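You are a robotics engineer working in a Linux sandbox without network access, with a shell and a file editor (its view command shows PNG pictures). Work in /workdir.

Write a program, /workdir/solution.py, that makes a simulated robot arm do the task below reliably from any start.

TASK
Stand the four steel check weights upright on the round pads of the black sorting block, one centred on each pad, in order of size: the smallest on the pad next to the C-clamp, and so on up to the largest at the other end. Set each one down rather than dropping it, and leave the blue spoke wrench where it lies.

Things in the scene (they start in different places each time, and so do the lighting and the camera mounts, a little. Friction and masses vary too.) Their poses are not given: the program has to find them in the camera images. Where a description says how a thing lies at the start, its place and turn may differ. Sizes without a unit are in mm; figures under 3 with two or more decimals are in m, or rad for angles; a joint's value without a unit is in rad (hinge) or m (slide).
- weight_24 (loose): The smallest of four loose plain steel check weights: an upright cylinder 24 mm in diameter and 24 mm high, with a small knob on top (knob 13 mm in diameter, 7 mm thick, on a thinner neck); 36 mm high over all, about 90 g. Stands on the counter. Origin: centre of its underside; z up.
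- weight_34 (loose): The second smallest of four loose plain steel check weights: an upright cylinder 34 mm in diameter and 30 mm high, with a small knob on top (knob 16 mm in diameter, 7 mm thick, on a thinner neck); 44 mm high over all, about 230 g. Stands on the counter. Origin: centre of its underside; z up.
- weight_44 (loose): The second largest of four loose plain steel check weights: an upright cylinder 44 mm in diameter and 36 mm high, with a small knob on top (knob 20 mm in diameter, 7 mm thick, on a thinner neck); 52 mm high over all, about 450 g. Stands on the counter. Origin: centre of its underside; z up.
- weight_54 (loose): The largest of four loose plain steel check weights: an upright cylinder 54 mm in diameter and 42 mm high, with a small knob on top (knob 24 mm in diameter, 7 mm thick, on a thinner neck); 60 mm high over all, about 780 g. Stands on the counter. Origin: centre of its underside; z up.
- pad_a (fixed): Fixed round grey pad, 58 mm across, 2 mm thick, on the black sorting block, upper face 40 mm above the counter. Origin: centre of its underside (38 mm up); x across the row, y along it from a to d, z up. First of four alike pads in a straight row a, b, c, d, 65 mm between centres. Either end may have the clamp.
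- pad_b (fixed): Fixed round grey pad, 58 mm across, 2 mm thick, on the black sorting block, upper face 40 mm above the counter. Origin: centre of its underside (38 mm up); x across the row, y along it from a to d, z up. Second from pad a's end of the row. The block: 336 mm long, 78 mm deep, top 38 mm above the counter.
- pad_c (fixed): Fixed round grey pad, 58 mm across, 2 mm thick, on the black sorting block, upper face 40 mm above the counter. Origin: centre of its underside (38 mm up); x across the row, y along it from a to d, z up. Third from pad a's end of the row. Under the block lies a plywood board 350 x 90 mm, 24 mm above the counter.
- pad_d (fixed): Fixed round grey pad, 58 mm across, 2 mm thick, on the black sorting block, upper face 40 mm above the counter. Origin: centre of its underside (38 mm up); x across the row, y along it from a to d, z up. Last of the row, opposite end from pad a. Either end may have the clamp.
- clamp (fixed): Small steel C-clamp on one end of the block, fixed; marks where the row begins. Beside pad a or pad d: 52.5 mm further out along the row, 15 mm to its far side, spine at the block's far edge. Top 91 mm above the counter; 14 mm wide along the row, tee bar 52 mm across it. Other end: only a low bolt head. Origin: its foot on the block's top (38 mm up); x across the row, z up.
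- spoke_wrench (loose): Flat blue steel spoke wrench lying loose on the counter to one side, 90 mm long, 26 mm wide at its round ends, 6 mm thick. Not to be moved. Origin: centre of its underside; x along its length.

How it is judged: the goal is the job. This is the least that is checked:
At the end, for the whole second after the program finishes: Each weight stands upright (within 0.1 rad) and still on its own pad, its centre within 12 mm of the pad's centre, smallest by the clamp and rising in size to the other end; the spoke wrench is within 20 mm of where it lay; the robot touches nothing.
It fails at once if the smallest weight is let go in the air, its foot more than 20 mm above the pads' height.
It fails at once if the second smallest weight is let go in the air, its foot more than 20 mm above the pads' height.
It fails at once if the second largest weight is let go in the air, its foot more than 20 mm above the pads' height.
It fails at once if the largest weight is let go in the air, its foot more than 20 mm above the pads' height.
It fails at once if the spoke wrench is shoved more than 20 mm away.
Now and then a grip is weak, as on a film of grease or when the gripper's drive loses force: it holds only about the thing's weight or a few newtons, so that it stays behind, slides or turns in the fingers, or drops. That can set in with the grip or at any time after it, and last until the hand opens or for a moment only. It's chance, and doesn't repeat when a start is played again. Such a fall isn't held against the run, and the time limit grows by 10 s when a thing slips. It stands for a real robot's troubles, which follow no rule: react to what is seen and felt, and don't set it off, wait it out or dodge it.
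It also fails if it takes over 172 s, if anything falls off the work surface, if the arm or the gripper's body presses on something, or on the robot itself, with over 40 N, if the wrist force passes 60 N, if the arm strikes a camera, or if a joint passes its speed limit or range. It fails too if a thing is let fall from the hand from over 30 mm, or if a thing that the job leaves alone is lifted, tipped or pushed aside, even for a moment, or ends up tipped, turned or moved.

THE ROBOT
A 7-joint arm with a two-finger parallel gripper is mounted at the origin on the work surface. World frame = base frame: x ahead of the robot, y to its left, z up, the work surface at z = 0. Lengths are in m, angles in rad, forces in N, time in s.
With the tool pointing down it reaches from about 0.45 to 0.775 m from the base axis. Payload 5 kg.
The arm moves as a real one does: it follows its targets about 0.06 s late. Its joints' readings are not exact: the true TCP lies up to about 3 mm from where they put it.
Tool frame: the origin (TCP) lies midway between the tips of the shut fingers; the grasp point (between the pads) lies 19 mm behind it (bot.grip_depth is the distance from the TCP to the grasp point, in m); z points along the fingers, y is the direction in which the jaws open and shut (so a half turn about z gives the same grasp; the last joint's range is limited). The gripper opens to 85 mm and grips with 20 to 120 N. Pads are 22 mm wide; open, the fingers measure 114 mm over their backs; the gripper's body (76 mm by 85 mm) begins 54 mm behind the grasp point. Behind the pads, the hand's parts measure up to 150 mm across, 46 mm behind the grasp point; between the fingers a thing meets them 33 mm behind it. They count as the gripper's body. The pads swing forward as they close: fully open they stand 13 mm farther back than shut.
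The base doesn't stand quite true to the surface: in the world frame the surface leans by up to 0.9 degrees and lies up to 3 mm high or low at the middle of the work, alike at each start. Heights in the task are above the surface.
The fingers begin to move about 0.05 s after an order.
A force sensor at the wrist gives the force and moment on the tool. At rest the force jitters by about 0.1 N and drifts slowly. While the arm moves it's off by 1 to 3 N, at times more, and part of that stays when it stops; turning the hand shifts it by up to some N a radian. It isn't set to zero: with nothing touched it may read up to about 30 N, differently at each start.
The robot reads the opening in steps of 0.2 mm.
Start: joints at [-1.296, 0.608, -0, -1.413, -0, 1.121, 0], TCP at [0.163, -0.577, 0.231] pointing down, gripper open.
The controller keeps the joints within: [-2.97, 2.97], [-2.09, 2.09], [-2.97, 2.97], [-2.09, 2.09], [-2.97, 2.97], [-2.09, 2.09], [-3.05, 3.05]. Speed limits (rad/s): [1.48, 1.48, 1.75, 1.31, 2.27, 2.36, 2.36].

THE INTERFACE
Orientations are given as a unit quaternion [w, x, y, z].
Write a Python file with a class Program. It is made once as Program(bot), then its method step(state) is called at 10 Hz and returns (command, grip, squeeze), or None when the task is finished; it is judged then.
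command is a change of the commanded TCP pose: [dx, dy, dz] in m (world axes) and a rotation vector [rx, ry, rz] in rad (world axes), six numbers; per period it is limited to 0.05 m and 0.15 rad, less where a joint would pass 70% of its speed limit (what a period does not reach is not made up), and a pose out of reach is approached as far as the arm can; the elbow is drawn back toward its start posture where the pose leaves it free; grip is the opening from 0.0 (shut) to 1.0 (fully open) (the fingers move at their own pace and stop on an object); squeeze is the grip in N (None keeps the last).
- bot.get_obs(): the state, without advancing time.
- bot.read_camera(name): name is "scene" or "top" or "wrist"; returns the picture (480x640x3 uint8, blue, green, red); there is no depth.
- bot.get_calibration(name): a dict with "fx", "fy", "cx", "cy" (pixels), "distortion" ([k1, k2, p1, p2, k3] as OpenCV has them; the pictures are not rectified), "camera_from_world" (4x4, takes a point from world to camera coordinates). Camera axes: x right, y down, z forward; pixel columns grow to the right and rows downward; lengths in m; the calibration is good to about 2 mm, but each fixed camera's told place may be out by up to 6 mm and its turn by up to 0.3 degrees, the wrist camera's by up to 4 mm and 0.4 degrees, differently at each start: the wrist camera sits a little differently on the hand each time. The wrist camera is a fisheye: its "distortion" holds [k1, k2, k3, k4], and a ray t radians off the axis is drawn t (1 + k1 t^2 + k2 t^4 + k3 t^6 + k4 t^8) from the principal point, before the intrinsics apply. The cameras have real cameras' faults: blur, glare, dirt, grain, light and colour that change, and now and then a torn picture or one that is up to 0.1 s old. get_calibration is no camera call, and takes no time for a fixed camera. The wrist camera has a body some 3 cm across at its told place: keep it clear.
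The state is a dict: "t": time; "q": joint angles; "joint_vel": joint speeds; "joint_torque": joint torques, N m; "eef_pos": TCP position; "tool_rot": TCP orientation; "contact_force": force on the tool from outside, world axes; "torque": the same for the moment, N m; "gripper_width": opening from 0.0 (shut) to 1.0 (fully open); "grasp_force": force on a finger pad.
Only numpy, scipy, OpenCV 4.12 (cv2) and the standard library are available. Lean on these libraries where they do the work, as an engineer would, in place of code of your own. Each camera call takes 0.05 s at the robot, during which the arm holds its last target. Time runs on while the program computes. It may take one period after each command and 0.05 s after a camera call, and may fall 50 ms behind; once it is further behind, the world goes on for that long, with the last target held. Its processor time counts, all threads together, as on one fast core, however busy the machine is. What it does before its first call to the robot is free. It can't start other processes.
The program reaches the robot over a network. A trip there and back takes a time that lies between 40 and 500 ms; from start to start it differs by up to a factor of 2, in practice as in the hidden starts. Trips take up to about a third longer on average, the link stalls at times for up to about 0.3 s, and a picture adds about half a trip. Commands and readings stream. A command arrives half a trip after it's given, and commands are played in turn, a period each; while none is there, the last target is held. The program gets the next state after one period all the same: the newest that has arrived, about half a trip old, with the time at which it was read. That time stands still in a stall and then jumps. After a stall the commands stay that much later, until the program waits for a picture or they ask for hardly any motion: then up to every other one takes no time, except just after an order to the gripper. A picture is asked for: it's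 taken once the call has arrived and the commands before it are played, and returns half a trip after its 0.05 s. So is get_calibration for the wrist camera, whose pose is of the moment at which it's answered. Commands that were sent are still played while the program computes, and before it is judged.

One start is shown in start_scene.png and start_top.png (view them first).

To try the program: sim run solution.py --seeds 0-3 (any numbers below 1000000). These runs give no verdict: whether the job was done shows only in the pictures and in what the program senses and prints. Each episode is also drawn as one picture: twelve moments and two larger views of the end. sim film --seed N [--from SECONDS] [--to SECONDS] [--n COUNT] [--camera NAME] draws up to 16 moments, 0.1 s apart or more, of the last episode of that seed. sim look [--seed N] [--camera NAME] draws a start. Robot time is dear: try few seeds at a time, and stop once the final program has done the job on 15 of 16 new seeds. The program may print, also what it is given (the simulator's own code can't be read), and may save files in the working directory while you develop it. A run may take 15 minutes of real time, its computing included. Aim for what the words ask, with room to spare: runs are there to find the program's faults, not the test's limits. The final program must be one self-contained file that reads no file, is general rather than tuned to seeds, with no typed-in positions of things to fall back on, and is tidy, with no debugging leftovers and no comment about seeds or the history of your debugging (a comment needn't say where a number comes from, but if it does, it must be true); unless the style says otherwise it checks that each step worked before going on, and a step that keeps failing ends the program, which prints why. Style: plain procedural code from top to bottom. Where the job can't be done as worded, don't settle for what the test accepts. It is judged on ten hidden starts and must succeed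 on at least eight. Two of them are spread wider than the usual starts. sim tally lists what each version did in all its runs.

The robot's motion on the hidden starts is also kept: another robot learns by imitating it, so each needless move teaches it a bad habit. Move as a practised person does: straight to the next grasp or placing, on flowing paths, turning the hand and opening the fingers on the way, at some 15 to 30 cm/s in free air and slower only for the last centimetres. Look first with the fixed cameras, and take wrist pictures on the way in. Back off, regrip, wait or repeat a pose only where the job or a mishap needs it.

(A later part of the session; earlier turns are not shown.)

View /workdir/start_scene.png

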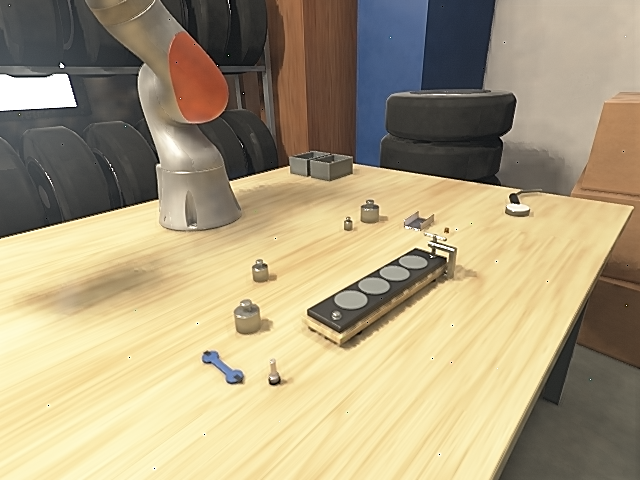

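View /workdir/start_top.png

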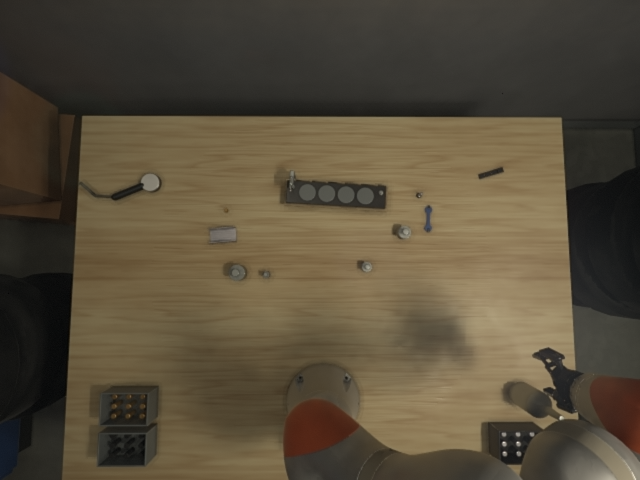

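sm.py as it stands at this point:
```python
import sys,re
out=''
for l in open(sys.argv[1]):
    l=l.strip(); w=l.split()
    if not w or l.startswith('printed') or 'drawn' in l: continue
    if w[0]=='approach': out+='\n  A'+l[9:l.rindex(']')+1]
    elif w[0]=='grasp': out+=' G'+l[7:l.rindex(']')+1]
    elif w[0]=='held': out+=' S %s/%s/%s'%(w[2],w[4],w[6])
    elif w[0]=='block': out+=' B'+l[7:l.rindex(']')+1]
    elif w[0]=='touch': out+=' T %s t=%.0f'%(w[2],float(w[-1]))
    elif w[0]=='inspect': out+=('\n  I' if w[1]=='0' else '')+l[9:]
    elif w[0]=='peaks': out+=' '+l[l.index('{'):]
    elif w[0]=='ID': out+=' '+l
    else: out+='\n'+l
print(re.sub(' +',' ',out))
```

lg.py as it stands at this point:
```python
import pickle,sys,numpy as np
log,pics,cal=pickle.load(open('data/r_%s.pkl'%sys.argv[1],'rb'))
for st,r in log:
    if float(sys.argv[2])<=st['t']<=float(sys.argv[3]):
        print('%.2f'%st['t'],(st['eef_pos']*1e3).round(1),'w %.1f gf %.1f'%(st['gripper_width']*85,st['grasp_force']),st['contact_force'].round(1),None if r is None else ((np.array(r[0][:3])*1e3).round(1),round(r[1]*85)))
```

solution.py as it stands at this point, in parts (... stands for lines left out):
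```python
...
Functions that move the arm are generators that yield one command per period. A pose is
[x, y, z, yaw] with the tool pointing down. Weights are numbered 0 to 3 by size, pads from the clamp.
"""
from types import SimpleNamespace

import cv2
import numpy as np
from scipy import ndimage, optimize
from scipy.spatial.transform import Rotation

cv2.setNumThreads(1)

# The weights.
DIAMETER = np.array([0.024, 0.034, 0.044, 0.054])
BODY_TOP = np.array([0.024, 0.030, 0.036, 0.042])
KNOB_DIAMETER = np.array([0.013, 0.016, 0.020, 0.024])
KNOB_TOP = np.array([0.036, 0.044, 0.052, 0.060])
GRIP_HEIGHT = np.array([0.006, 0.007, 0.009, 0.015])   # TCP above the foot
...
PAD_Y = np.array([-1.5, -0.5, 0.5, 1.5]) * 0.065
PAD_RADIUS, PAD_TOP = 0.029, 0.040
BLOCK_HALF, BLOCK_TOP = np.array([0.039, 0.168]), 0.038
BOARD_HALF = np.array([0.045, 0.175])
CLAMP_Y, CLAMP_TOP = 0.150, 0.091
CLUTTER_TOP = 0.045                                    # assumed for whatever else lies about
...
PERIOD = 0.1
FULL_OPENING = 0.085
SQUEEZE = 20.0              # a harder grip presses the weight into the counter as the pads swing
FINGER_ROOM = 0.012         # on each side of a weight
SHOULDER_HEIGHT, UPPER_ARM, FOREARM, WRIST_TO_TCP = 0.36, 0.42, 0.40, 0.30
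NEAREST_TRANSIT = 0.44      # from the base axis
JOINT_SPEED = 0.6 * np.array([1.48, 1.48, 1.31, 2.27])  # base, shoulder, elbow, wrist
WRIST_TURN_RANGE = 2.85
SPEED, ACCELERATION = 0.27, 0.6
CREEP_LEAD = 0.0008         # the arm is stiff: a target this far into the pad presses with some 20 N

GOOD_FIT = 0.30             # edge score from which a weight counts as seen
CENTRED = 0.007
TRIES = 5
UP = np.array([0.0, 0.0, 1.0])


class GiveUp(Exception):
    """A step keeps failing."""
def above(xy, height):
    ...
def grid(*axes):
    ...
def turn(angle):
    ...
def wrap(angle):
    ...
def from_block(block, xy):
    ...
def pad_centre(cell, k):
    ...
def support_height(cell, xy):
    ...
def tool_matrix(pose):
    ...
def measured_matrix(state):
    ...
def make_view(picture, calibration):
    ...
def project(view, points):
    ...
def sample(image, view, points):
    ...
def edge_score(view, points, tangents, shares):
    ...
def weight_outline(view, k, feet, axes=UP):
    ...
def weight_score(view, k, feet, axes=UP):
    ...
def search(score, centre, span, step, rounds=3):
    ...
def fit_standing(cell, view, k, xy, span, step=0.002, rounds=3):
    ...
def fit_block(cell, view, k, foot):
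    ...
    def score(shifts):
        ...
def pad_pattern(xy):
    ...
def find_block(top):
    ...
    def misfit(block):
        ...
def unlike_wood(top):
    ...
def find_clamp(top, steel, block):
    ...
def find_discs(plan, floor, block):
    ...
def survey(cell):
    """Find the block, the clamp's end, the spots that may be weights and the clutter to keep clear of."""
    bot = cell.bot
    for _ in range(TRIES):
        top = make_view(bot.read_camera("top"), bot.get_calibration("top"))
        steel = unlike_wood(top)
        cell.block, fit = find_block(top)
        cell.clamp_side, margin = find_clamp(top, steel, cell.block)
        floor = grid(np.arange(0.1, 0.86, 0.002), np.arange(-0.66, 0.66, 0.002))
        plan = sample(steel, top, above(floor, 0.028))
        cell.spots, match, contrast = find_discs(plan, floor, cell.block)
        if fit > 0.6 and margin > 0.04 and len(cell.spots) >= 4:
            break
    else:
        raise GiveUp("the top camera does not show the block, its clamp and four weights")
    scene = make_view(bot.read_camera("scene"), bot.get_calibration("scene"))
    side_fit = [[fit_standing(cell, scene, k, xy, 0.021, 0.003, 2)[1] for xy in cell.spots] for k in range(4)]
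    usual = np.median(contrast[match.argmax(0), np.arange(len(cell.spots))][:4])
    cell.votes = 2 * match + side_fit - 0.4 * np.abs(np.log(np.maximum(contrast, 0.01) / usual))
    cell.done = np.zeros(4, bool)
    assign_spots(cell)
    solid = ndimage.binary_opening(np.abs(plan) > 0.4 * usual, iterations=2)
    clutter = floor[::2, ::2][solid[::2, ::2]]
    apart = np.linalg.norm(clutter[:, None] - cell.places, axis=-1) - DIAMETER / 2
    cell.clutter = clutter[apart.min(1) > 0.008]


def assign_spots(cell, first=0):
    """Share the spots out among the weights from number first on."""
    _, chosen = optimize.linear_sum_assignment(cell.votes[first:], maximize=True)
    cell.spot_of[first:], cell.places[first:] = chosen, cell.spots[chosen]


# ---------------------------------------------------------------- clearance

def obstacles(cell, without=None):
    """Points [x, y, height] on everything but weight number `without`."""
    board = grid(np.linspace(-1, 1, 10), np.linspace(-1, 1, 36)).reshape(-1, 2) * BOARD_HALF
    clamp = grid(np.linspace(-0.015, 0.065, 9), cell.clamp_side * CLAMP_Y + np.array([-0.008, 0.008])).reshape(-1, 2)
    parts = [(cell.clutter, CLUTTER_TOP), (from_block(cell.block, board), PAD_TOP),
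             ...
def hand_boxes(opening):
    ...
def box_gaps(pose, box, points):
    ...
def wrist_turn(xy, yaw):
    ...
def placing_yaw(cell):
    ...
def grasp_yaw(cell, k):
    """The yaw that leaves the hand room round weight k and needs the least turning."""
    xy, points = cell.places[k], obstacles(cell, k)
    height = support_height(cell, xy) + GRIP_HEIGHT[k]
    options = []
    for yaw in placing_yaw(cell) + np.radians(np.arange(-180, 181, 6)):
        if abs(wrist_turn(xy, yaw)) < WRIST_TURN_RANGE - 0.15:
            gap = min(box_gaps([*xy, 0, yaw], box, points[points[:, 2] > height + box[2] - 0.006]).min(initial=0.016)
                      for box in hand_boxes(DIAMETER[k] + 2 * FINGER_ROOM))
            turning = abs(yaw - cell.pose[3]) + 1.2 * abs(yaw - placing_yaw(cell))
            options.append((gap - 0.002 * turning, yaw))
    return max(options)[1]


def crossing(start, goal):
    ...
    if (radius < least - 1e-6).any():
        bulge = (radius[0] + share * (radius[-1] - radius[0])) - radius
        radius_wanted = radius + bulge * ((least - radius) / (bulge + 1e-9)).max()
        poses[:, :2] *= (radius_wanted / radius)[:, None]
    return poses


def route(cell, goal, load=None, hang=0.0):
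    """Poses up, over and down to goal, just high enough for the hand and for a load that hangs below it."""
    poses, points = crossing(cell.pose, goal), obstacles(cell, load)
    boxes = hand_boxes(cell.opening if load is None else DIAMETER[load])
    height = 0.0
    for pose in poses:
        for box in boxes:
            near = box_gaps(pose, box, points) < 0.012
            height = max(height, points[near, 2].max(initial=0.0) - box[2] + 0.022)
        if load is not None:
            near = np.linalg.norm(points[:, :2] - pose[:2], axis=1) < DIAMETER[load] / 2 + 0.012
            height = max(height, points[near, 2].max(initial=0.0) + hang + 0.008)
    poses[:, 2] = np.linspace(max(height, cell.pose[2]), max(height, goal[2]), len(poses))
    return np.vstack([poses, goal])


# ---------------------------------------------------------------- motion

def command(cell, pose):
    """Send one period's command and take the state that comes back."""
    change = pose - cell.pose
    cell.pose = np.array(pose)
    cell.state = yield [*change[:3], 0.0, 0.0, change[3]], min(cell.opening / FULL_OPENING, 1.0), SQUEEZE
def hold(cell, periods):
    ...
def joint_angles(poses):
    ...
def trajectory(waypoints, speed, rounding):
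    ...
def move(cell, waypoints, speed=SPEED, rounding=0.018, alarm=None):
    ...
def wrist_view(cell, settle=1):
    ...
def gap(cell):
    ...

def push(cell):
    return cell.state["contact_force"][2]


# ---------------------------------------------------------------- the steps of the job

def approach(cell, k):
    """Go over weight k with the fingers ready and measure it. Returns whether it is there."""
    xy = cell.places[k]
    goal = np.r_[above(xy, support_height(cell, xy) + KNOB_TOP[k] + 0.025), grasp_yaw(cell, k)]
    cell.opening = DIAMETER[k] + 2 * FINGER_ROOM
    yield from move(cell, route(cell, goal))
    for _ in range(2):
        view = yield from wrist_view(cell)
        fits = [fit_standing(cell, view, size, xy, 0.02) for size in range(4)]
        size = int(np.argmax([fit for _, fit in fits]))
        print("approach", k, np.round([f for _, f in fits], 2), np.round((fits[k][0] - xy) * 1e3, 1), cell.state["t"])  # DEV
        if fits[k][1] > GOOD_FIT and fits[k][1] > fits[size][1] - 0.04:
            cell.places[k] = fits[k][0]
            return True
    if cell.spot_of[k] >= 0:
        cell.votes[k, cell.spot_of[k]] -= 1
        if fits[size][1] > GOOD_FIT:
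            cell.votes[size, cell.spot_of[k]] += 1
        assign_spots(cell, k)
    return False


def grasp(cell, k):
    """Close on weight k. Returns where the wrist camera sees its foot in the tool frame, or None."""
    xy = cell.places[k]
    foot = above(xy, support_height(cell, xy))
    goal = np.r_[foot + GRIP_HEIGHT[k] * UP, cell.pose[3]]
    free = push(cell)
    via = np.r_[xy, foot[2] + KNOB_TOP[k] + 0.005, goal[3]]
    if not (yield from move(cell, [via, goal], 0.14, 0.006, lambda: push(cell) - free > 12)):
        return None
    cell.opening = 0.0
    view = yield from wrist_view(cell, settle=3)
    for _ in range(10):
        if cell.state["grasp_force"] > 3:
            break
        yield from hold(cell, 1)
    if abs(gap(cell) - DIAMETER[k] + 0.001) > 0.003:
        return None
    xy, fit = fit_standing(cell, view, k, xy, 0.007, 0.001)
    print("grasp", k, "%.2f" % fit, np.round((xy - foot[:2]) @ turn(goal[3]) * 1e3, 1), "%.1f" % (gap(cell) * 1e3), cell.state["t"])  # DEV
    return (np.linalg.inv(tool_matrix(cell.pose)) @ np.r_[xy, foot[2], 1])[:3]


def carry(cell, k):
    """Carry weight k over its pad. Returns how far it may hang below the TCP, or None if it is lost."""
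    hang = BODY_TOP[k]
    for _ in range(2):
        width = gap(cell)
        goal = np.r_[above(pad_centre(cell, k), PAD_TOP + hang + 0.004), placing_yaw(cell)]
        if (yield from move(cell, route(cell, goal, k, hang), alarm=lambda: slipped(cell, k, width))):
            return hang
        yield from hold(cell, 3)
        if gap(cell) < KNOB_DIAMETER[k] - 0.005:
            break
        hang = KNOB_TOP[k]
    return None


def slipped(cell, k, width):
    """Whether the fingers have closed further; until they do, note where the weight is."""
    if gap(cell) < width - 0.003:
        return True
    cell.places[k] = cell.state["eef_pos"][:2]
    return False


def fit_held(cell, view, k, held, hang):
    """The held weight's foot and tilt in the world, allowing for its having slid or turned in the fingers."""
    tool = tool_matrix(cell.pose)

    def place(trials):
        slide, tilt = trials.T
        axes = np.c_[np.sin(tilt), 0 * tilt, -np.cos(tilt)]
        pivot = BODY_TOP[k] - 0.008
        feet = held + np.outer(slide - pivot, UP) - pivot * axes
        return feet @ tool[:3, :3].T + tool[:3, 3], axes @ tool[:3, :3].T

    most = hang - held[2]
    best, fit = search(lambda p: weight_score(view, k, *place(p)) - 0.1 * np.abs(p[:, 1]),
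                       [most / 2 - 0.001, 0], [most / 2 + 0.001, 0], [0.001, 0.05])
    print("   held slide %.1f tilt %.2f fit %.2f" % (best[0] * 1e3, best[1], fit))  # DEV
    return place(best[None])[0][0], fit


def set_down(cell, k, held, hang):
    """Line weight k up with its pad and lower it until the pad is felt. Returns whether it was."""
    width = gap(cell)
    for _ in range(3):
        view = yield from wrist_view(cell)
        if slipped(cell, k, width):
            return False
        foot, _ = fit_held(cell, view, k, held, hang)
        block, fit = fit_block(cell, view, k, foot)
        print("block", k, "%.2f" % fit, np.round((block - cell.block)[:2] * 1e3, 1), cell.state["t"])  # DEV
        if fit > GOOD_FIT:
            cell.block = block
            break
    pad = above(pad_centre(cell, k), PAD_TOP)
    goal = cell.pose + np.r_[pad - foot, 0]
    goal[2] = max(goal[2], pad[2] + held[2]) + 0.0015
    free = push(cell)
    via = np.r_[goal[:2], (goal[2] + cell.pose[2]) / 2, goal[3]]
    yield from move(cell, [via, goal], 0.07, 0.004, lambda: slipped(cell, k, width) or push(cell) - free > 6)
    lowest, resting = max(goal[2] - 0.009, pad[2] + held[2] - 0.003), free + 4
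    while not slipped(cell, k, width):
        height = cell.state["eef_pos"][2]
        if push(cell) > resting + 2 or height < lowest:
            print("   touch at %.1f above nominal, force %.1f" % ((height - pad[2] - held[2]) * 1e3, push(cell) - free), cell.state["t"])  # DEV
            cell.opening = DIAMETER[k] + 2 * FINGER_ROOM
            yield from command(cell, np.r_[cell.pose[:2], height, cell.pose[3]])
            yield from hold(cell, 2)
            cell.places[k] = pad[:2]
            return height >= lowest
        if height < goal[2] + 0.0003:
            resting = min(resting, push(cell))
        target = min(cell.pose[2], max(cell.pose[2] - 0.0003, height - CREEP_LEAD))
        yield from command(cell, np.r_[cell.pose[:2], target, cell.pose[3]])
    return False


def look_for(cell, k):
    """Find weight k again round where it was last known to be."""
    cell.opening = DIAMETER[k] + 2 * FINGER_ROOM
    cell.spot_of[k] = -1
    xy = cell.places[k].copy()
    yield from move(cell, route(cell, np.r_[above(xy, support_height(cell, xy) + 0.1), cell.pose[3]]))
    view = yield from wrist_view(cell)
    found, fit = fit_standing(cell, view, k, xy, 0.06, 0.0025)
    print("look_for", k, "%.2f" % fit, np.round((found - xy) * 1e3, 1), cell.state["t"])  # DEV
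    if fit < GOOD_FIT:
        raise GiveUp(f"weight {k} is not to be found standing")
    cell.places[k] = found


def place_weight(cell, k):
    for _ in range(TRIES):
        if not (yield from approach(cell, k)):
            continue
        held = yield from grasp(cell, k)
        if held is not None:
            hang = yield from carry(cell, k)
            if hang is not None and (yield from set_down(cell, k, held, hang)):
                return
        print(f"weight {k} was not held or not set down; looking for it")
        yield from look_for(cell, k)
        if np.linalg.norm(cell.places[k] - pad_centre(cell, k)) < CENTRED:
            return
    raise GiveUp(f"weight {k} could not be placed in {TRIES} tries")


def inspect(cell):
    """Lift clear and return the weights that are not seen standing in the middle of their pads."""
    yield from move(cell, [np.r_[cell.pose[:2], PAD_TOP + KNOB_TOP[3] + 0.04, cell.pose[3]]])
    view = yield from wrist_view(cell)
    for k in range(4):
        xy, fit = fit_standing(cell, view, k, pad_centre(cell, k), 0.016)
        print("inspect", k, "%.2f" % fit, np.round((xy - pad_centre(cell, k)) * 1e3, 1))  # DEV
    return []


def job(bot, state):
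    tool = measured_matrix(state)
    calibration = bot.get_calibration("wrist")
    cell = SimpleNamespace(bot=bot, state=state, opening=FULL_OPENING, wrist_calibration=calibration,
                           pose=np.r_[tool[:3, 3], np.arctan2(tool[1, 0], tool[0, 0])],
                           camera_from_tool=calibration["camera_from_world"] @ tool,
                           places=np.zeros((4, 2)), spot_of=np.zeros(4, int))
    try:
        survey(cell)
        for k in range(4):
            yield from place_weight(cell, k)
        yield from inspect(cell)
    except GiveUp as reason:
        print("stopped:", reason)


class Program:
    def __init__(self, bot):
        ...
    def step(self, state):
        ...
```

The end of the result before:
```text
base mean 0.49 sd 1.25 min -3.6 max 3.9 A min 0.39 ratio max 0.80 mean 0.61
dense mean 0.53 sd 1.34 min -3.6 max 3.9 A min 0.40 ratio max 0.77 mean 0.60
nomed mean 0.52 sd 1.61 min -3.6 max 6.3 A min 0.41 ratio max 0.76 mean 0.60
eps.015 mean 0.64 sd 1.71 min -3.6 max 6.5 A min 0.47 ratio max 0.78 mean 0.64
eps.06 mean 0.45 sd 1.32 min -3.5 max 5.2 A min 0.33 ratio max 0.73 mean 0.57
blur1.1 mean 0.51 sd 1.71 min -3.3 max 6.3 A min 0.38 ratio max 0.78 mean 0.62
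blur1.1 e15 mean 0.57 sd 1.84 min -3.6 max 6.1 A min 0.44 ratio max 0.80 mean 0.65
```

```bash
cd /workdir; python3 - <<'E'
s=open('solution.py').read()
def rep(a,b):
    global s
    assert s.count(a)==1,(s.count(a),a); s=s.replace(a,b)
a=s.index('def route(');b=s.index('# ---------------------------------------------------------------- motion')
s=s[:a]+'''def route(cell, goal, load=None):
    """Poses to goal on the lowest arch that clears everything, even if weight `load` slips down to its knob."""
    poses, points = crossing(cell.pose, goal), obstacles(cell, load)
    boxes = hand_boxes(cell.opening if load is None else DIAMETER[load])
    needed = np.zeros(len(poses))
    for i, pose in enumerate(poses):
        heights = [points[box_gaps(pose, box, points) < 0.014, 2].max(initial=0.0) - box[2] + 0.022 for box in boxes]
        if load is not None:
            near = np.linalg.norm(points[:, :2] - pose[:2], axis=1) < DIAMETER[load] / 2 + 0.014
            heights.append(points[near, 2].max(initial=0.0) + KNOB_TOP[load] + 0.010)
        needed[i] = max(heights)
    needed = ndimage.maximum_filter1d(needed, 3)
    needed[[0, -1]] = np.maximum(needed[[0, -1]], [cell.pose[2], goal[2]])
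    index = np.arange(len(poses))
    corners = np.sort(spatial.ConvexHull(np.c_[np.r_[index, 0, index[-1]], np.r_[needed, -1, -1]]).vertices)[:-2]
    poses[:, 2] = np.interp(index, corners, needed[corners])
    return np.vstack([poses, goal])


'''+s[b:]
rep('from scipy import ndimage, optimize','from scipy import ndimage, optimize, spatial')
rep('CREEP_LEAD = 0.0008         # the arm is stiff: a target this far into the pad presses with some 20 N\n',
'''CREEP_LEAD = 0.0008         # the arm is stiff: a target this far into the pad presses with some 20 N
CARRY_FORCE = np.array([21.7, 21.1, 21.2, 22.8])       # measured on a finger pad with each weight in the air
FORCE_PER_SLIDE = 300.0     # N/m by which that rises as a weight slides towards the fingertips
''')
rep("    cell.done = np.zeros(4, bool)\n","")
rep("height + box[2] - 0.006","height + box[2] - 0.005")
rep('''# ---------------------------------------------------------------- clearance''','''def shift_survey(cell, error):
    """Take the top camera's error, as the wrist camera found it, out of all that it saw."""
    for xy in (cell.block[:2], cell.spots, cell.places, cell.clutter):
        xy += error


# ---------------------------------------------------------------- clearance''')
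a=s.index('def approach(');b=s.index('def job(')
s=s[:a]+'''def approach(cell, k):
    """Go over weight k with the fingers ready and measure it. Returns whether it is there."""
    xy, yaw, spot = cell.places[k].copy(), grasp_yaw(cell, k), cell.spot_of[k]
    cell.opening = DIAMETER[k] + 2 * FINGER_ROOM
    for aside in ([0.0, 0.0], [-0.025, 0.02]):          # the second view gets round dirt or glare
        height = support_height(cell, xy) + KNOB_TOP[k] + 0.025
        yield from move(cell, route(cell, np.r_[above(xy + turn(yaw) @ aside, height), yaw]))
        view = yield from wrist_view(cell)
        found, fits = zip(*[fit_standing(cell, view, size, xy, 0.02) for size in range(4)])
        print("approach", k, np.round(fits, 2), np.round((found[k] - xy) * 1e3, 1), cell.state["t"])  # DEV
        if fits[k] > max(GOOD_FIT, max(fits) - 0.04):
            if k == 0 and spot >= 0:
                shift_survey(cell, found[k] - xy)
            cell.places[k], cell.spot_of[k] = found[k], -1
            if spot >= 0:
                cell.votes[:, spot] -= 10
            return True
    if spot >= 0:
        cell.votes[k, spot] -= 1
        cell.votes[np.argmax(fits), spot] += max(fits) > GOOD_FIT
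        assign_spots(cell, k)
    return False


def grasp(cell, k):
    """Close on weight k. Returns its foot in the tool frame as the wrist camera sees it, or None."""
    xy, yaw, free = cell.places[k], cell.pose[3], push(cell)
    foot = above(xy, support_height(cell, xy))
    waypoints = [np.r_[foot + height * UP, yaw] for height in (KNOB_TOP[k] + 0.008, GRIP_HEIGHT[k])]
    if not (yield from move(cell, waypoints, 0.14, 0.006, alarm=lambda: push(cell) - free > 15)):
        return None
    cell.opening = 0.0
    view = yield from wrist_view(cell, settle=3)        # taken while waiting for word of the grip
    for _ in range(10):
        if cell.state["grasp_force"] > 0.5:
            break
        yield from hold(cell, 1)
    if abs(gap(cell) - DIAMETER[k]) > 0.004:
        return None
    seen, fit = fit_standing(cell, view, k, xy, [0.003, 0.007] @ np.abs(turn(yaw)), 0.001)
    print("grasp", k, "%.2f" % fit, np.round((seen - xy) @ turn(yaw) * 1e3, 1), "%.1f" % (gap(cell) * 1e3), cell.state["t"])  # DEV
    return (np.linalg.inv(tool_matrix(cell.pose)) @ np.r_[seen, foot[2], 1])[:3]


def lost(cell, k):
    """Whether the fingers have shut on nothing; until they do, note where weight k is."""
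    if gap(cell) < KNOB_DIAMETER[k] - 0.006:
        return True
    cell.places[k] = cell.state["eef_pos"][:2]
    return False


def carry(cell, k):
    """Carry weight k over its pad. Returns False if it is lost on the way."""
    goal = np.r_[above(pad_centre(cell, k), PAD_TOP + KNOB_TOP[k] + 0.002), placing_yaw(cell)]
    return (yield from move(cell, route(cell, goal, k), alarm=lambda: lost(cell, k)))


def measure_slide(cell, view, k, held):
    """How far weight k has slid down in the fingers; the more of what is seen and what is felt."""
    tool = tool_matrix(cell.pose)
    foot = tool[:3, :3] @ held + tool[:3, 3]
    by_knob = gap(cell) < DIAMETER[k] - 0.005
    least, most = np.array([BODY_TOP[k], KNOB_TOP[k]] if by_knob else [held[2], BODY_TOP[k]]) - held[2]
    (seen,), fit = search(lambda slides: weight_score(view, k, foot - slides * UP),
                          [(least + most) / 2], (most - least) / 2, 0.001)
    felt = (cell.state["grasp_force"] - CARRY_FORCE[k]) / FORCE_PER_SLIDE
    print("   held slide %.1f felt %.1f fit %.2f" % (seen * 1e3, felt * 1e3, fit))  # DEV
    doubt = 0.15 * seen + (0.004 if by_knob or fit < 0.15 else 0.0)
    return foot, float(np.clip(max(seen + doubt - 0.0005, min(felt, seen + 0.005)), 0.0, most))


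def lower(cell, k, held):
    """Line weight k up with its pad and bring it to just above it, looking again if it slides meanwhile.

    Returns the TCP height at which it would touch had it not slid, and the push on the hand in the air.
    """
    free = None
    for _ in range(3):
        view = yield from wrist_view(cell)
        free = push(cell) if free is None else free
        squeeze = cell.state["grasp_force"]
        foot, slide = measure_slide(cell, view, k, held)
        block, fit = fit_block(cell, view, k, foot)
        print("block", k, "%.2f" % fit, np.round((block - cell.block)[:2] * 1e3, 1), cell.state["t"])  # DEV
        if fit > GOOD_FIT:
            cell.block = block
        level = cell.pose + np.r_[above(pad_centre(cell, k), PAD_TOP) - foot, 0]
        goal = np.r_[level[:2], min(level[2] + slide + 0.0012, cell.pose[2]), level[3]]
        if lost(cell, k) or push(cell) - free > 6:
            break
        if (yield from move(cell, [np.r_[goal[:2], (goal[2] + cell.pose[2]) / 2, goal[3]], goal], 0.1, 0.004,
                            alarm=lambda: abs(cell.state["grasp_force"] - squeeze) > 0.7)):
            break
    return level[2], free


def set_down(cell, k, level, free):
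    """Creep down until the pad is felt, then let go. Returns whether it was felt."""
    start, resting = cell.pose[2], free + 4
    lowest = max(start - 0.012, level - 0.0025)
    while not lost(cell, k):
        height = cell.state["eef_pos"][2]
        touching = push(cell) > resting + 2
        if touching or height < lowest:
            print("   touch at %.1f above nominal, force %.1f" % ((height - level) * 1e3, push(cell) - free), cell.state["t"])  # DEV
            cell.opening = DIAMETER[k] + 2 * FINGER_ROOM
            yield from command(cell, np.r_[cell.pose[:2], min(height, start + 0.003), cell.pose[3]])
            yield from hold(cell, 2)
            cell.places[k] = pad_centre(cell, k)
            return touching
        if height < start + 0.0003:
            resting = min(resting, push(cell))
        target = np.clip(height - CREEP_LEAD, cell.pose[2] - 0.0003, cell.pose[2])
        yield from command(cell, np.r_[cell.pose[:2], target, cell.pose[3]])
    return False


def look_for(cell, k):
    """Find weight k again round where it was last known to be. Returns whether it stands well on its pad."""
    cell.opening = DIAMETER[k] + 2 * FINGER_ROOM
    xy, yaw, others = cell.places[k].copy(), cell.pose[3], np.arange(4) != k
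    for aside in ([-0.02, 0.0], [-0.07, 0.02]):
        spot = xy + turn(yaw) @ aside
        spot *= max(1.0, NEAREST_TRANSIT / np.linalg.norm(spot))
        yield from move(cell, route(cell, np.r_[above(spot, support_height(cell, xy) + 0.095), yaw]))
        view = yield from wrist_view(cell)

        def score(trials):
            room = np.linalg.norm(trials[:, None] - cell.places[others], axis=-1) - DIAMETER[others] / 2
            return weight_score(view, k, above(trials, support_height(cell, trials))) * (room.min(1) > 0.003)

        found, fit = search(score, xy, 0.075, 0.0025)
        print("look_for", k, "%.2f" % fit, np.round((found - xy) * 1e3, 1), cell.state["t"])  # DEV
        if fit > GOOD_FIT:
            cell.places[k] = found
            return np.linalg.norm(found - pad_centre(cell, k)) < CENTRED
    raise GiveUp(f"weight {k} is not to be found standing")


def place_weight(cell, k):
    for _ in range(TRIES):
        if not (yield from approach(cell, k)):
            print(f"weight {k} is not where it was thought to be")
            continue
        held = yield from grasp(cell, k)
        if held is not None and (yield from carry(cell, k)):
            level, free = yield from lower(cell, k, held)
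            if (yield from set_down(cell, k, level, free)):
                return
        print(f"weight {k} was not held or not felt on its pad; looking for it")
        if (yield from look_for(cell, k)):
            return
    raise GiveUp(f"weight {k} could not be placed in {TRIES} tries")


def inspect(cell):
    """Lift clear and return the weights that are not seen standing in the middle of their pads."""
    goal = np.r_[above(pad_centre(cell, 3), PAD_TOP + KNOB_TOP[3] + 0.035), placing_yaw(cell)]
    yield from move(cell, route(cell, goal))
    view = yield from wrist_view(cell)
    doubtful = []
    for k in range(4):
        xy, fit = fit_standing(cell, view, k, pad_centre(cell, k), 0.016)
        print("inspect", k, "%.2f" % fit, np.round((xy - pad_centre(cell, k)) * 1e3, 1))  # DEV
        if fit < 0.8 * GOOD_FIT or np.linalg.norm(xy - pad_centre(cell, k)) > CENTRED:
            doubtful.append(k)
    return doubtful


'''+s[b:]
rep('''        yield from inspect(cell)
''','''        for _ in range(3):
            redone = False
            for k in (yield from inspect(cell)):
                if not (yield from look_for(cell, k)):
                    yield from place_weight(cell, k)
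                    redone = True
            if not redone:
                return
        raise GiveUp("the weights do not stay centred on their pads")
''')
open('solution.py','w').write(s)
E
cat > drop.py <<'E'

_P2=Program
class Program(_P2):
    n=0; ep=0; prev=1; left=0; fired=set()
    def step(s,st):
        r=super().step(st)
        if r is None: return r
        if r[1]==0 and s.prev!=0: s.n=0; s.k=None; s.rng=np.random.default_rng(int(s.id)+s.ep); s.ep+=1; s.when=s.rng.integers(5,26)
        s.prev=r[1]
        if r[1]==0:
            s.n+=1
            k=int(round((st['gripper_width']*85-23)/10))
            if s.n==s.when and k not in s.fired and st['grasp_force']>5:
                s.fired=s.fired|{k}; s.left=4; s.w=st['gripper_width']+2.5/85; print('DROP',k,s.when,st['t'])
            if s.left:
                s.left-=1; return r[0],s.w,r[2]
        return r
E
cat solution.py rec.py drop.py > devd.py; sim run devd.py --seeds 20-23 > o.txt; python3 sm.py o.txt
```

```text

seed 20: ran (13.18 s, 0.34 s of it while the program computed) {'wrist_N': 7.03, 'joint_speed': 0.57} ID 9142
 A0 [0.49 0.25 0.19 0.19] [1.2 4.8] G 0.46 [-0.1 -0.6]
DROP 0 11 7.9167 S 16.9/-72.3/0.04 B 0.65 [-0.4 0.4]
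weight 0 was not held or not felt on its pad; looking for it
look_for 0 0.28 [-52.1 12.5] 10.525
look_for 0 0.29 [-51.6 11.5] 11.7417
stopped: weight 0 is not to be found standing
seed 21: ran (12.65 s, 0.22 s of it while the program computed) {'wrist_N': 4.05, 'joint_speed': 0.58} ID 8814
 A0 [0.56 0.34 0.24 0.21] [-6.3 -3.2] G 0.37 [-2.5 -0.3]
DROP 0 8 7.5583
weight 0 was not held or not felt on its pad; looking for it
look_for 0 0.27 [15. 38.9] 9.8333
look_for 0 0.20 [ 6.9 49.6] 11.225
stopped: weight 0 is not to be found standing
seed 22: ran (28.5 s, 0.36 s of it while the program computed) {'wrist_N': 23.9, 'joint_speed': 0.42} ID 7740
 A0 [0.54 0.27 0.23 0.19] [0. 4.] G 0.37 [-0.2 -1. ]
weight 0 was not held or not felt on its pad; looking for it
look_for 0 0.52 [-0.6 -1.9] 10.075
 A0 [0.51 0.25 0.22 0.19] [-1.1 -0.3] G 0.37 [ 0.2 -1. ] S 0.2/-0.1/0.30 B 0.61 [0.2 0.6]
DROP 0 23 15.525 S 3.2/-7.1/0.45 B 0.59 [ 0. -0.2] T 2.6 t=17
 A1 [0.31 0.48 0.22 0.18] [-0.8 -1.1] G 0.47 [-0.3 -1. ]
DROP 1 13 23.025
weight 1 was not held or not felt on its pad; looking for it
look_for 1 0.25 [10.4 62.9] 25.6583
look_for 1 0.21 [10. 64.] 27.0583
stopped: weight 1 is not to be found standing
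seed 23: ran (60.79 s, 0.47 s of it while the program computed) {'wrist_N': 57.59, 'joint_speed': 0.59} ID 0267
 A0 [0.44 0.26 0.15 0.11] [-1.7 4. ] G 0.39 [-1.7 -0.9]
DROP 0 17 8.6917 S 7.6/-72.3/0.27 B 0.62 [ 1.1 -0.2] T 12.6 t=10
 A1 [0.31 0.47 0.26 0.19] [ 0.5 -2.3] G 0.45 [ 0.4 -0.8]
DROP 1 19 16.1083 S 38.1/-70.3/0.15 B 0.71 [0. 0.9]
weight 1 was not held or not felt on its pad; looking for it
look_for 1 0.38 [ 7.5 -17.9] 18.8
 A1 [0.3 0.35 0.35 0.27] [-0.5 1.2] G 0.39 [-1.2 -0.4] S 0.9/0.7/0.39 B 0.74 [ 0.4 -0.2] T 0.2 t=26
 A2 [0.31 0.37 0.62 0.3 ] [0.8 0.8] G 0.51 [-0.2 -1.5]
DROP 2 17 31.5083 S 26.8/-70.7/0.15 B 0.72 [0.6 0. ]
weight 2 was not held or not felt on its pad; looking for it
look_for 2 0.47 [16. 13.6] 34.1
 A2 [0.23 0.28 0.38 0.29] [-0.3 0.9] G 0.40 [-1.1 -1. ] S -0.5/-0.7/0.47 B 0.72 [ 0. -0.2] T 0.2 t=41
 A3 [0.28 0.3 0.32 0.61] [-1.5 -0.3] G 0.58 [-1. -1.]
DROP 3 7 46.125
weight 3 was not held or not felt on its pad; looking for it
look_for 3 0.57 [-33.9 4. ] 48.9667
 A3 [0.23 0.3 0.34 0.6 ] [-2.7 0.8] G 0.58 [-1. -1.] S -0.3/-0.1/0.52 B 0.74 [1.1 0. ] T 0.3 t=57
 I 0.46 [-1.7 1.2] 0.55 [0. 3.7] 0.56 [0.5 2.8] 0.44 [0.6 1.5]
4 run
```

```bash
cd /workdir; cat > v.py <<'E'
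import pickle,sys,cv2,numpy as np
ims=[]
for a in sys.argv[1:]:
    id,i=a.split(':');log,pics,cal=pickle.load(open('data/r_%s.pkl'%id,'rb'))
    ims.append(cv2.resize((255*(pics[int(i)][1][130:330,220:420]/255.)**.75).astype(np.uint8),None,fx=2.4,fy=2.4,interpolation=cv2.INTER_CUBIC))
while len(ims)%4: ims.append(0*ims[0])
cv2.imwrite('pics/m.png',np.vstack([np.hstack(ims[i:i+4]) for i in range(0,len(ims),4)]))
E
python3 v.py 9142:-2 8814:-2 7740:-2 0267:8 0267:9 0267:4 7740:8 0267:-1; python3 lg.py 0267 8 10.5;python3 lg.py 7740 6 10; python3 lg.py 0267 15.6 18
```

View /workdir/pics/m.png

```text
8.04 [506.5  97.8  15.8] w 22.8 gf 21.9 [-13.4   7.7  -4.9] (array([22.5, -7.6, 11.6]), 0)
8.07 [506.9  97.7  19.5] w 22.8 gf 21.9 [-12.9   7.5  -3.2] (array([23. , -7.7,  5.9]), 0)
8.18 [510.2  96.6  33.6] w 22.8 gf 21.9 [-13.3   7.7  -3.4] (array([21.2, -7.1,  0.8]), 0)
8.32 [525.   91.7  55.3] w 22.8 gf 21.9 [-16.3   9.3  -1.2] (array([16.5, -5.6, -2.3]), 0)
8.42 [542.9  85.8  69. ] w 22.8 gf 21.9 [-14.8   7.4  -0.8] (array([10. , -3.4, -4.7]), 0)
8.52 [565.1  78.3  81.2] w 22.8 gf 21.9 [-13.4   7.2  -0.4] (array([ 4.3, -1.4, -3.8]), 0)
8.63 [591.9  69.4  89.2] w 22.8 gf 21.9 [-12.8   7.4  -0.8] (array([ 1. , -0.3, -1.1]), 0)
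8.69 [604.5  65.1  90.2] w 22.8 gf 21.9 [-14.    7.8  -2.2] (array([0., 0., 0.]), 0)
8.82 [627.   57.4  88.7] w 22.8 gf 21.9 [-7.7  6.4 -3.5] (array([ 0.1,  0.2, -1.4]), 0)
9.53 [645.7  51.1  78.5] w 25.3 gf 0.0 [-13.8   7.8  -1.3] (array([ 0.3,  0.7, -5.6]), 0)
9.65 [645.6  51.1  78.5] w 25.3 gf 0.0 [-13.8   7.5  -1.3] (array([ 0.2,  0.6, -8.4]), 0)
9.76 [645.7  51.1  78.5] w 25.3 gf 0.0 [-13.8   7.9  -1.5] (array([ 0. ,  0.1, -5.7]), 0)
9.79 [645.7  51.1  78.5] w 25.3 gf 0.0 [-13.6   7.7  -1.3] (array([ 0. ,  0. , -1.5]), 0)
9.89 [645.7  51.2  78. ] w 25.3 gf 0.0 [-13.7   7.8  -1.2] (array([0., 0., 0.]), 0)
10.05 [646.1  52.   71.6] w 25.3 gf 0.0 [-13.5   7.3  -0.2] (array([0., 0., 0.]), 0)
10.16 [646.2  52.6  63. ] w 25.3 gf 0.0 [-12.7   7.9  -2.7] (array([0., 0., 0.]), 0)
10.24 [646.5  52.8  59.1] w 22.1 gf 23.4 [-24.6   8.2  49.4] (array([0., 0., 3.]), 48)
10.34 [646.6  53.   57.7] w 22.1 gf 27.4 [-28.5   8.4  55. ] (array([0., 0., 0.]), 48)
10.46 [646.7  53.   57.7] w 22.1 gf 27.3 [-28.8   8.2  53.4] (array([0., 0., 0.]), 48)
6.04 [496.  130.   60.9] w 48.0 gf 0.0 [ -3.6 -10.1 -16.8] (array([  0. ,   0.9, -12.1]), 48)
6.06 [496.  130.   60.9] w 48.0 gf 0.0 [ -3.9 -10.2 -16.7] (array([  0. ,   0.1, -12.1]), 48)
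6.28 [496.1 130.5  58.7] w 48.0 gf 0.0 [ -3.7 -10.1 -15.2] (array([ 0. ,  0. , -9.5]), 48)
6.35 [496.  131.2  55.8] w 48.0 gf 0.0 [ -3.9  -9.6 -18.2] (array([ 0. ,  0. , -4.8]), 48)
6.42 [495.9 131.4  54.8] w 48.0 gf 0.0 [ -4.3 -10.3 -14. ] (array([ 0. ,  0. , -1.2]), 48)
6.58 [496.1 133.4  41.3] w 48.0 gf 0.0 [ -4.   -9.6 -16.3] (array([0., 0., 0.]), 0)
6.68 [496.1 134.   28.1] w 48.0 gf 0.0 [ -4.   -9.8 -15.6] (array([0., 0., 0.]), 0)
6.77 [495.9 134.   18.7] w 48.0 gf 0.0 [ -4.4  -9.8 -17.4] (array([0., 0., 0.]), 0)
6.84 [495.9 134.   12.1] w 48.0 gf 0.0 [ -3.8 -10.6 -18.3] (array([ 0. , -0. ,  1.4]), 0)
7.61 [496.  134.    5.9] w 23.6 gf 3.2 [ -3.8  -9.7 -16.7] (array([ 0.1, -0.1,  5.6]), 0)
7.74 [496.  134.    5.9] w 23.8 gf 3.0 [ -3.6  -9.5 -16.9] (array([ 0.3, -0.7, 11.2]), 0)
7.84 [496.  134.    5.9] w 23.8 gf 3.0 [ -3.7  -9.4 -16.8] (array([ 1.6, -3.9, 15.5]), 0)
7.92 [496.  133.9   6.3] w 23.8 gf 2.9 [ -4.   -9.6 -17.2] (array([  4.5, -10.6,  15.9]), 0)
8.02 [495.9 133.9   8.6] w 23.8 gf 2.7 [ -4.1  -9.3 -17.6] (array([  6.9, -16.3,  13.9]), 0)
8.12 [496.  133.5  16.1] w 23.8 gf 1.6 [ -3.8  -9.3 -17.3] (array([  7.8, -18.5,  11.6]), 0)
8.19 [496.4 133.1  23. ] w 23.1 gf 2.5 [ -3.8  -8.1 -17.7] (array([  8.3, -19.7,   7.2]), 0)
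8.34 [499.  127.   43.1] w 4.3 gf 0.0 [ -4.   -8.1 -18.6] (array([ 4.2, -9.8,  3.6]), 0)
8.45 [504.6 114.   59.5] w 0.0 gf 0.0 [ -4.1  -8.  -17.1] (array([-0.6,  1.2,  0. ]), 48)
8.54 [511.1  98.5  71.8] w 0.0 gf 0.0 [ -5.  -10.7 -16. ] (array([-2.2,  4.7,  0.2]), 48)
8.62 [517.7  82.9  81. ] w 0.0 gf 0.0 [ -4.5  -7.8 -14.7] (array([-4.5,  9.4,  0.3]), 48)
8.75 [526.8  61.   89.2] w 0.0 gf 0.0 [ -3.9 -11.  -16.5] (array([-6.7, 14. ,  0.5]), 48)
8.82 [529.5  54.7  91.5] w 0.0 gf 0.0 [ -1.5 -14.3 -15.5] (array([-8.7, 18.1,  0.6]), 48)
8.95 [528.4  56.6  91.8] w 17.0 gf 0.0 [ -2.8 -10.1 -16.7] (array([-8.7, 18.1,  0.6]), 48)
9.04 [525.8  62.   91.9] w 30.7 gf 0.0 [ -3.5 -11.1 -17.2] (array([-6.7, 14. ,  0.5]), 48)
9.15 [520.4  73.4  92.3] w 46.6 gf 0.0 [ -3.3  -9.9 -16.2] (array([-4.5,  9.4,  0.3]), 48)
9.25 [513.2  88.7  92.8] w 48.0 gf 0.0 [ -2.7  -9.2 -16.8] (array([-2.2,  4.7,  0.2]), 48)
9.28 [511.1  93.2  93. ] w 48.0 gf 0.0 [ -3.5  -9.8 -16.6] (array([-0.6,  1.2,  0. ]), 48)
9.38 [502.4 111.5  93.6] w 48.0 gf 0.0 [ -3.3 -10.5 -16.2] (array([0., 0., 0.]), 48)
9.55 [490.3 136.7  94.5] w 48.0 gf 0.0 [ -4.4  -8.3 -16.8] (array([ 0.2, -0.4, -0.7]), 48)
15.68 [555.8 223.1  68.8] w 33.0 gf 21.6 [-15.1   9.   -4. ] (array([  7.7, -23.2,   8.4]), 0)
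15.77 [562.  204.3  76.4] w 33.0 gf 21.6 [-14.1   8.3  -3. ] (array([  7.9, -23.6,   6.8]), 0)
15.87 [569.7 181.3  85.4] w 33.0 gf 21.6 [-13.1   8.1  -2.7] (array([  8.1, -24.1,   2.8]), 0)
16.00 [580.  150.7  97.3] w 33.0 gf 21.6 [-14.1   7.8  -3.8] (array([  7.7, -22.9,  -4.1]), 0)
16.11 [588.3 125.8 106.9] w 33.0 gf 21.6 [-13.    6.6  -3.8] (array([  5.9, -17.6, -10.4]), 0)
16.18 [594.1 108.5 113.4] w 33.0 gf 21.6 [-12.8   8.4  -4.4] (array([  3.5, -10.6, -11.8]), 0)
16.31 [603.9  79.3 122.9] w 33.0 gf 21.6 [-13.    8.2  -4.8] (array([ 1.8, -5.4, -9.3]), 0)
16.38 [609.9  61.4 126.6] w 33.0 gf 21.6 [-13.6   8.2  -3.7] (array([ 0.7, -2.2, -5. ]), 0)
16.48 [617.3  39.6 127.2] w 33.0 gf 21.6 [-12.8   7.1  -2.7] (array([ 0.2, -0.5, -1.3]), 0)
16.57 [624.4  18.  121.2] w 34.9 gf 0.0 [-13.7   6.8  -0.3] (array([0., 0., 0.]), 0)
16.70 [ 6.304e+02 -3.000e-01  1.074e+02] w 35.5 gf 0.0 [-13.3   7.3  -2. ] (array([-0.2,  0.1,  1.5]), 58)
17.33 [634.6 -12.9  86.3] w 0.0 gf 0.0 [-13.6   7.6  -1.1] (array([-0.7,  0.6,  5.8]), 58)
17.49 [634.6 -12.9  86.4] w 0.0 gf 0.0 [-13.6   7.7  -1.2] (array([-2.1,  1.7, 11.3]), 58)
17.53 [634.6 -12.9  86.4] w 0.0 gf 0.0 [-13.5   7.7  -1.2] (array([-4. ,  3.3, 13.6]), 58)
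17.73 [634.5 -12.9  86.7] w 2.5 gf 0.0 [-13.6   7.7  -1.2] (array([-4.1,  3.3, 10.4]), 58)
17.82 [634.2 -12.7  88.6] w 15.7 gf 0.0 [-14.    7.7  -2. ] (array([-2.2,  1.8,  5.1]), 58)
17.86 [633.9 -12.5  90.8] w 21.9 gf 0.0 [-14.2   7.8  -2. ] (array([-0.6,  0.5,  1.3]), 58)
17.98 [632.1 -11.  101.4] w 39.3 gf 0.0 [-13.    7.7  -2.1] (array([0., 0., 0.]), 58)
```

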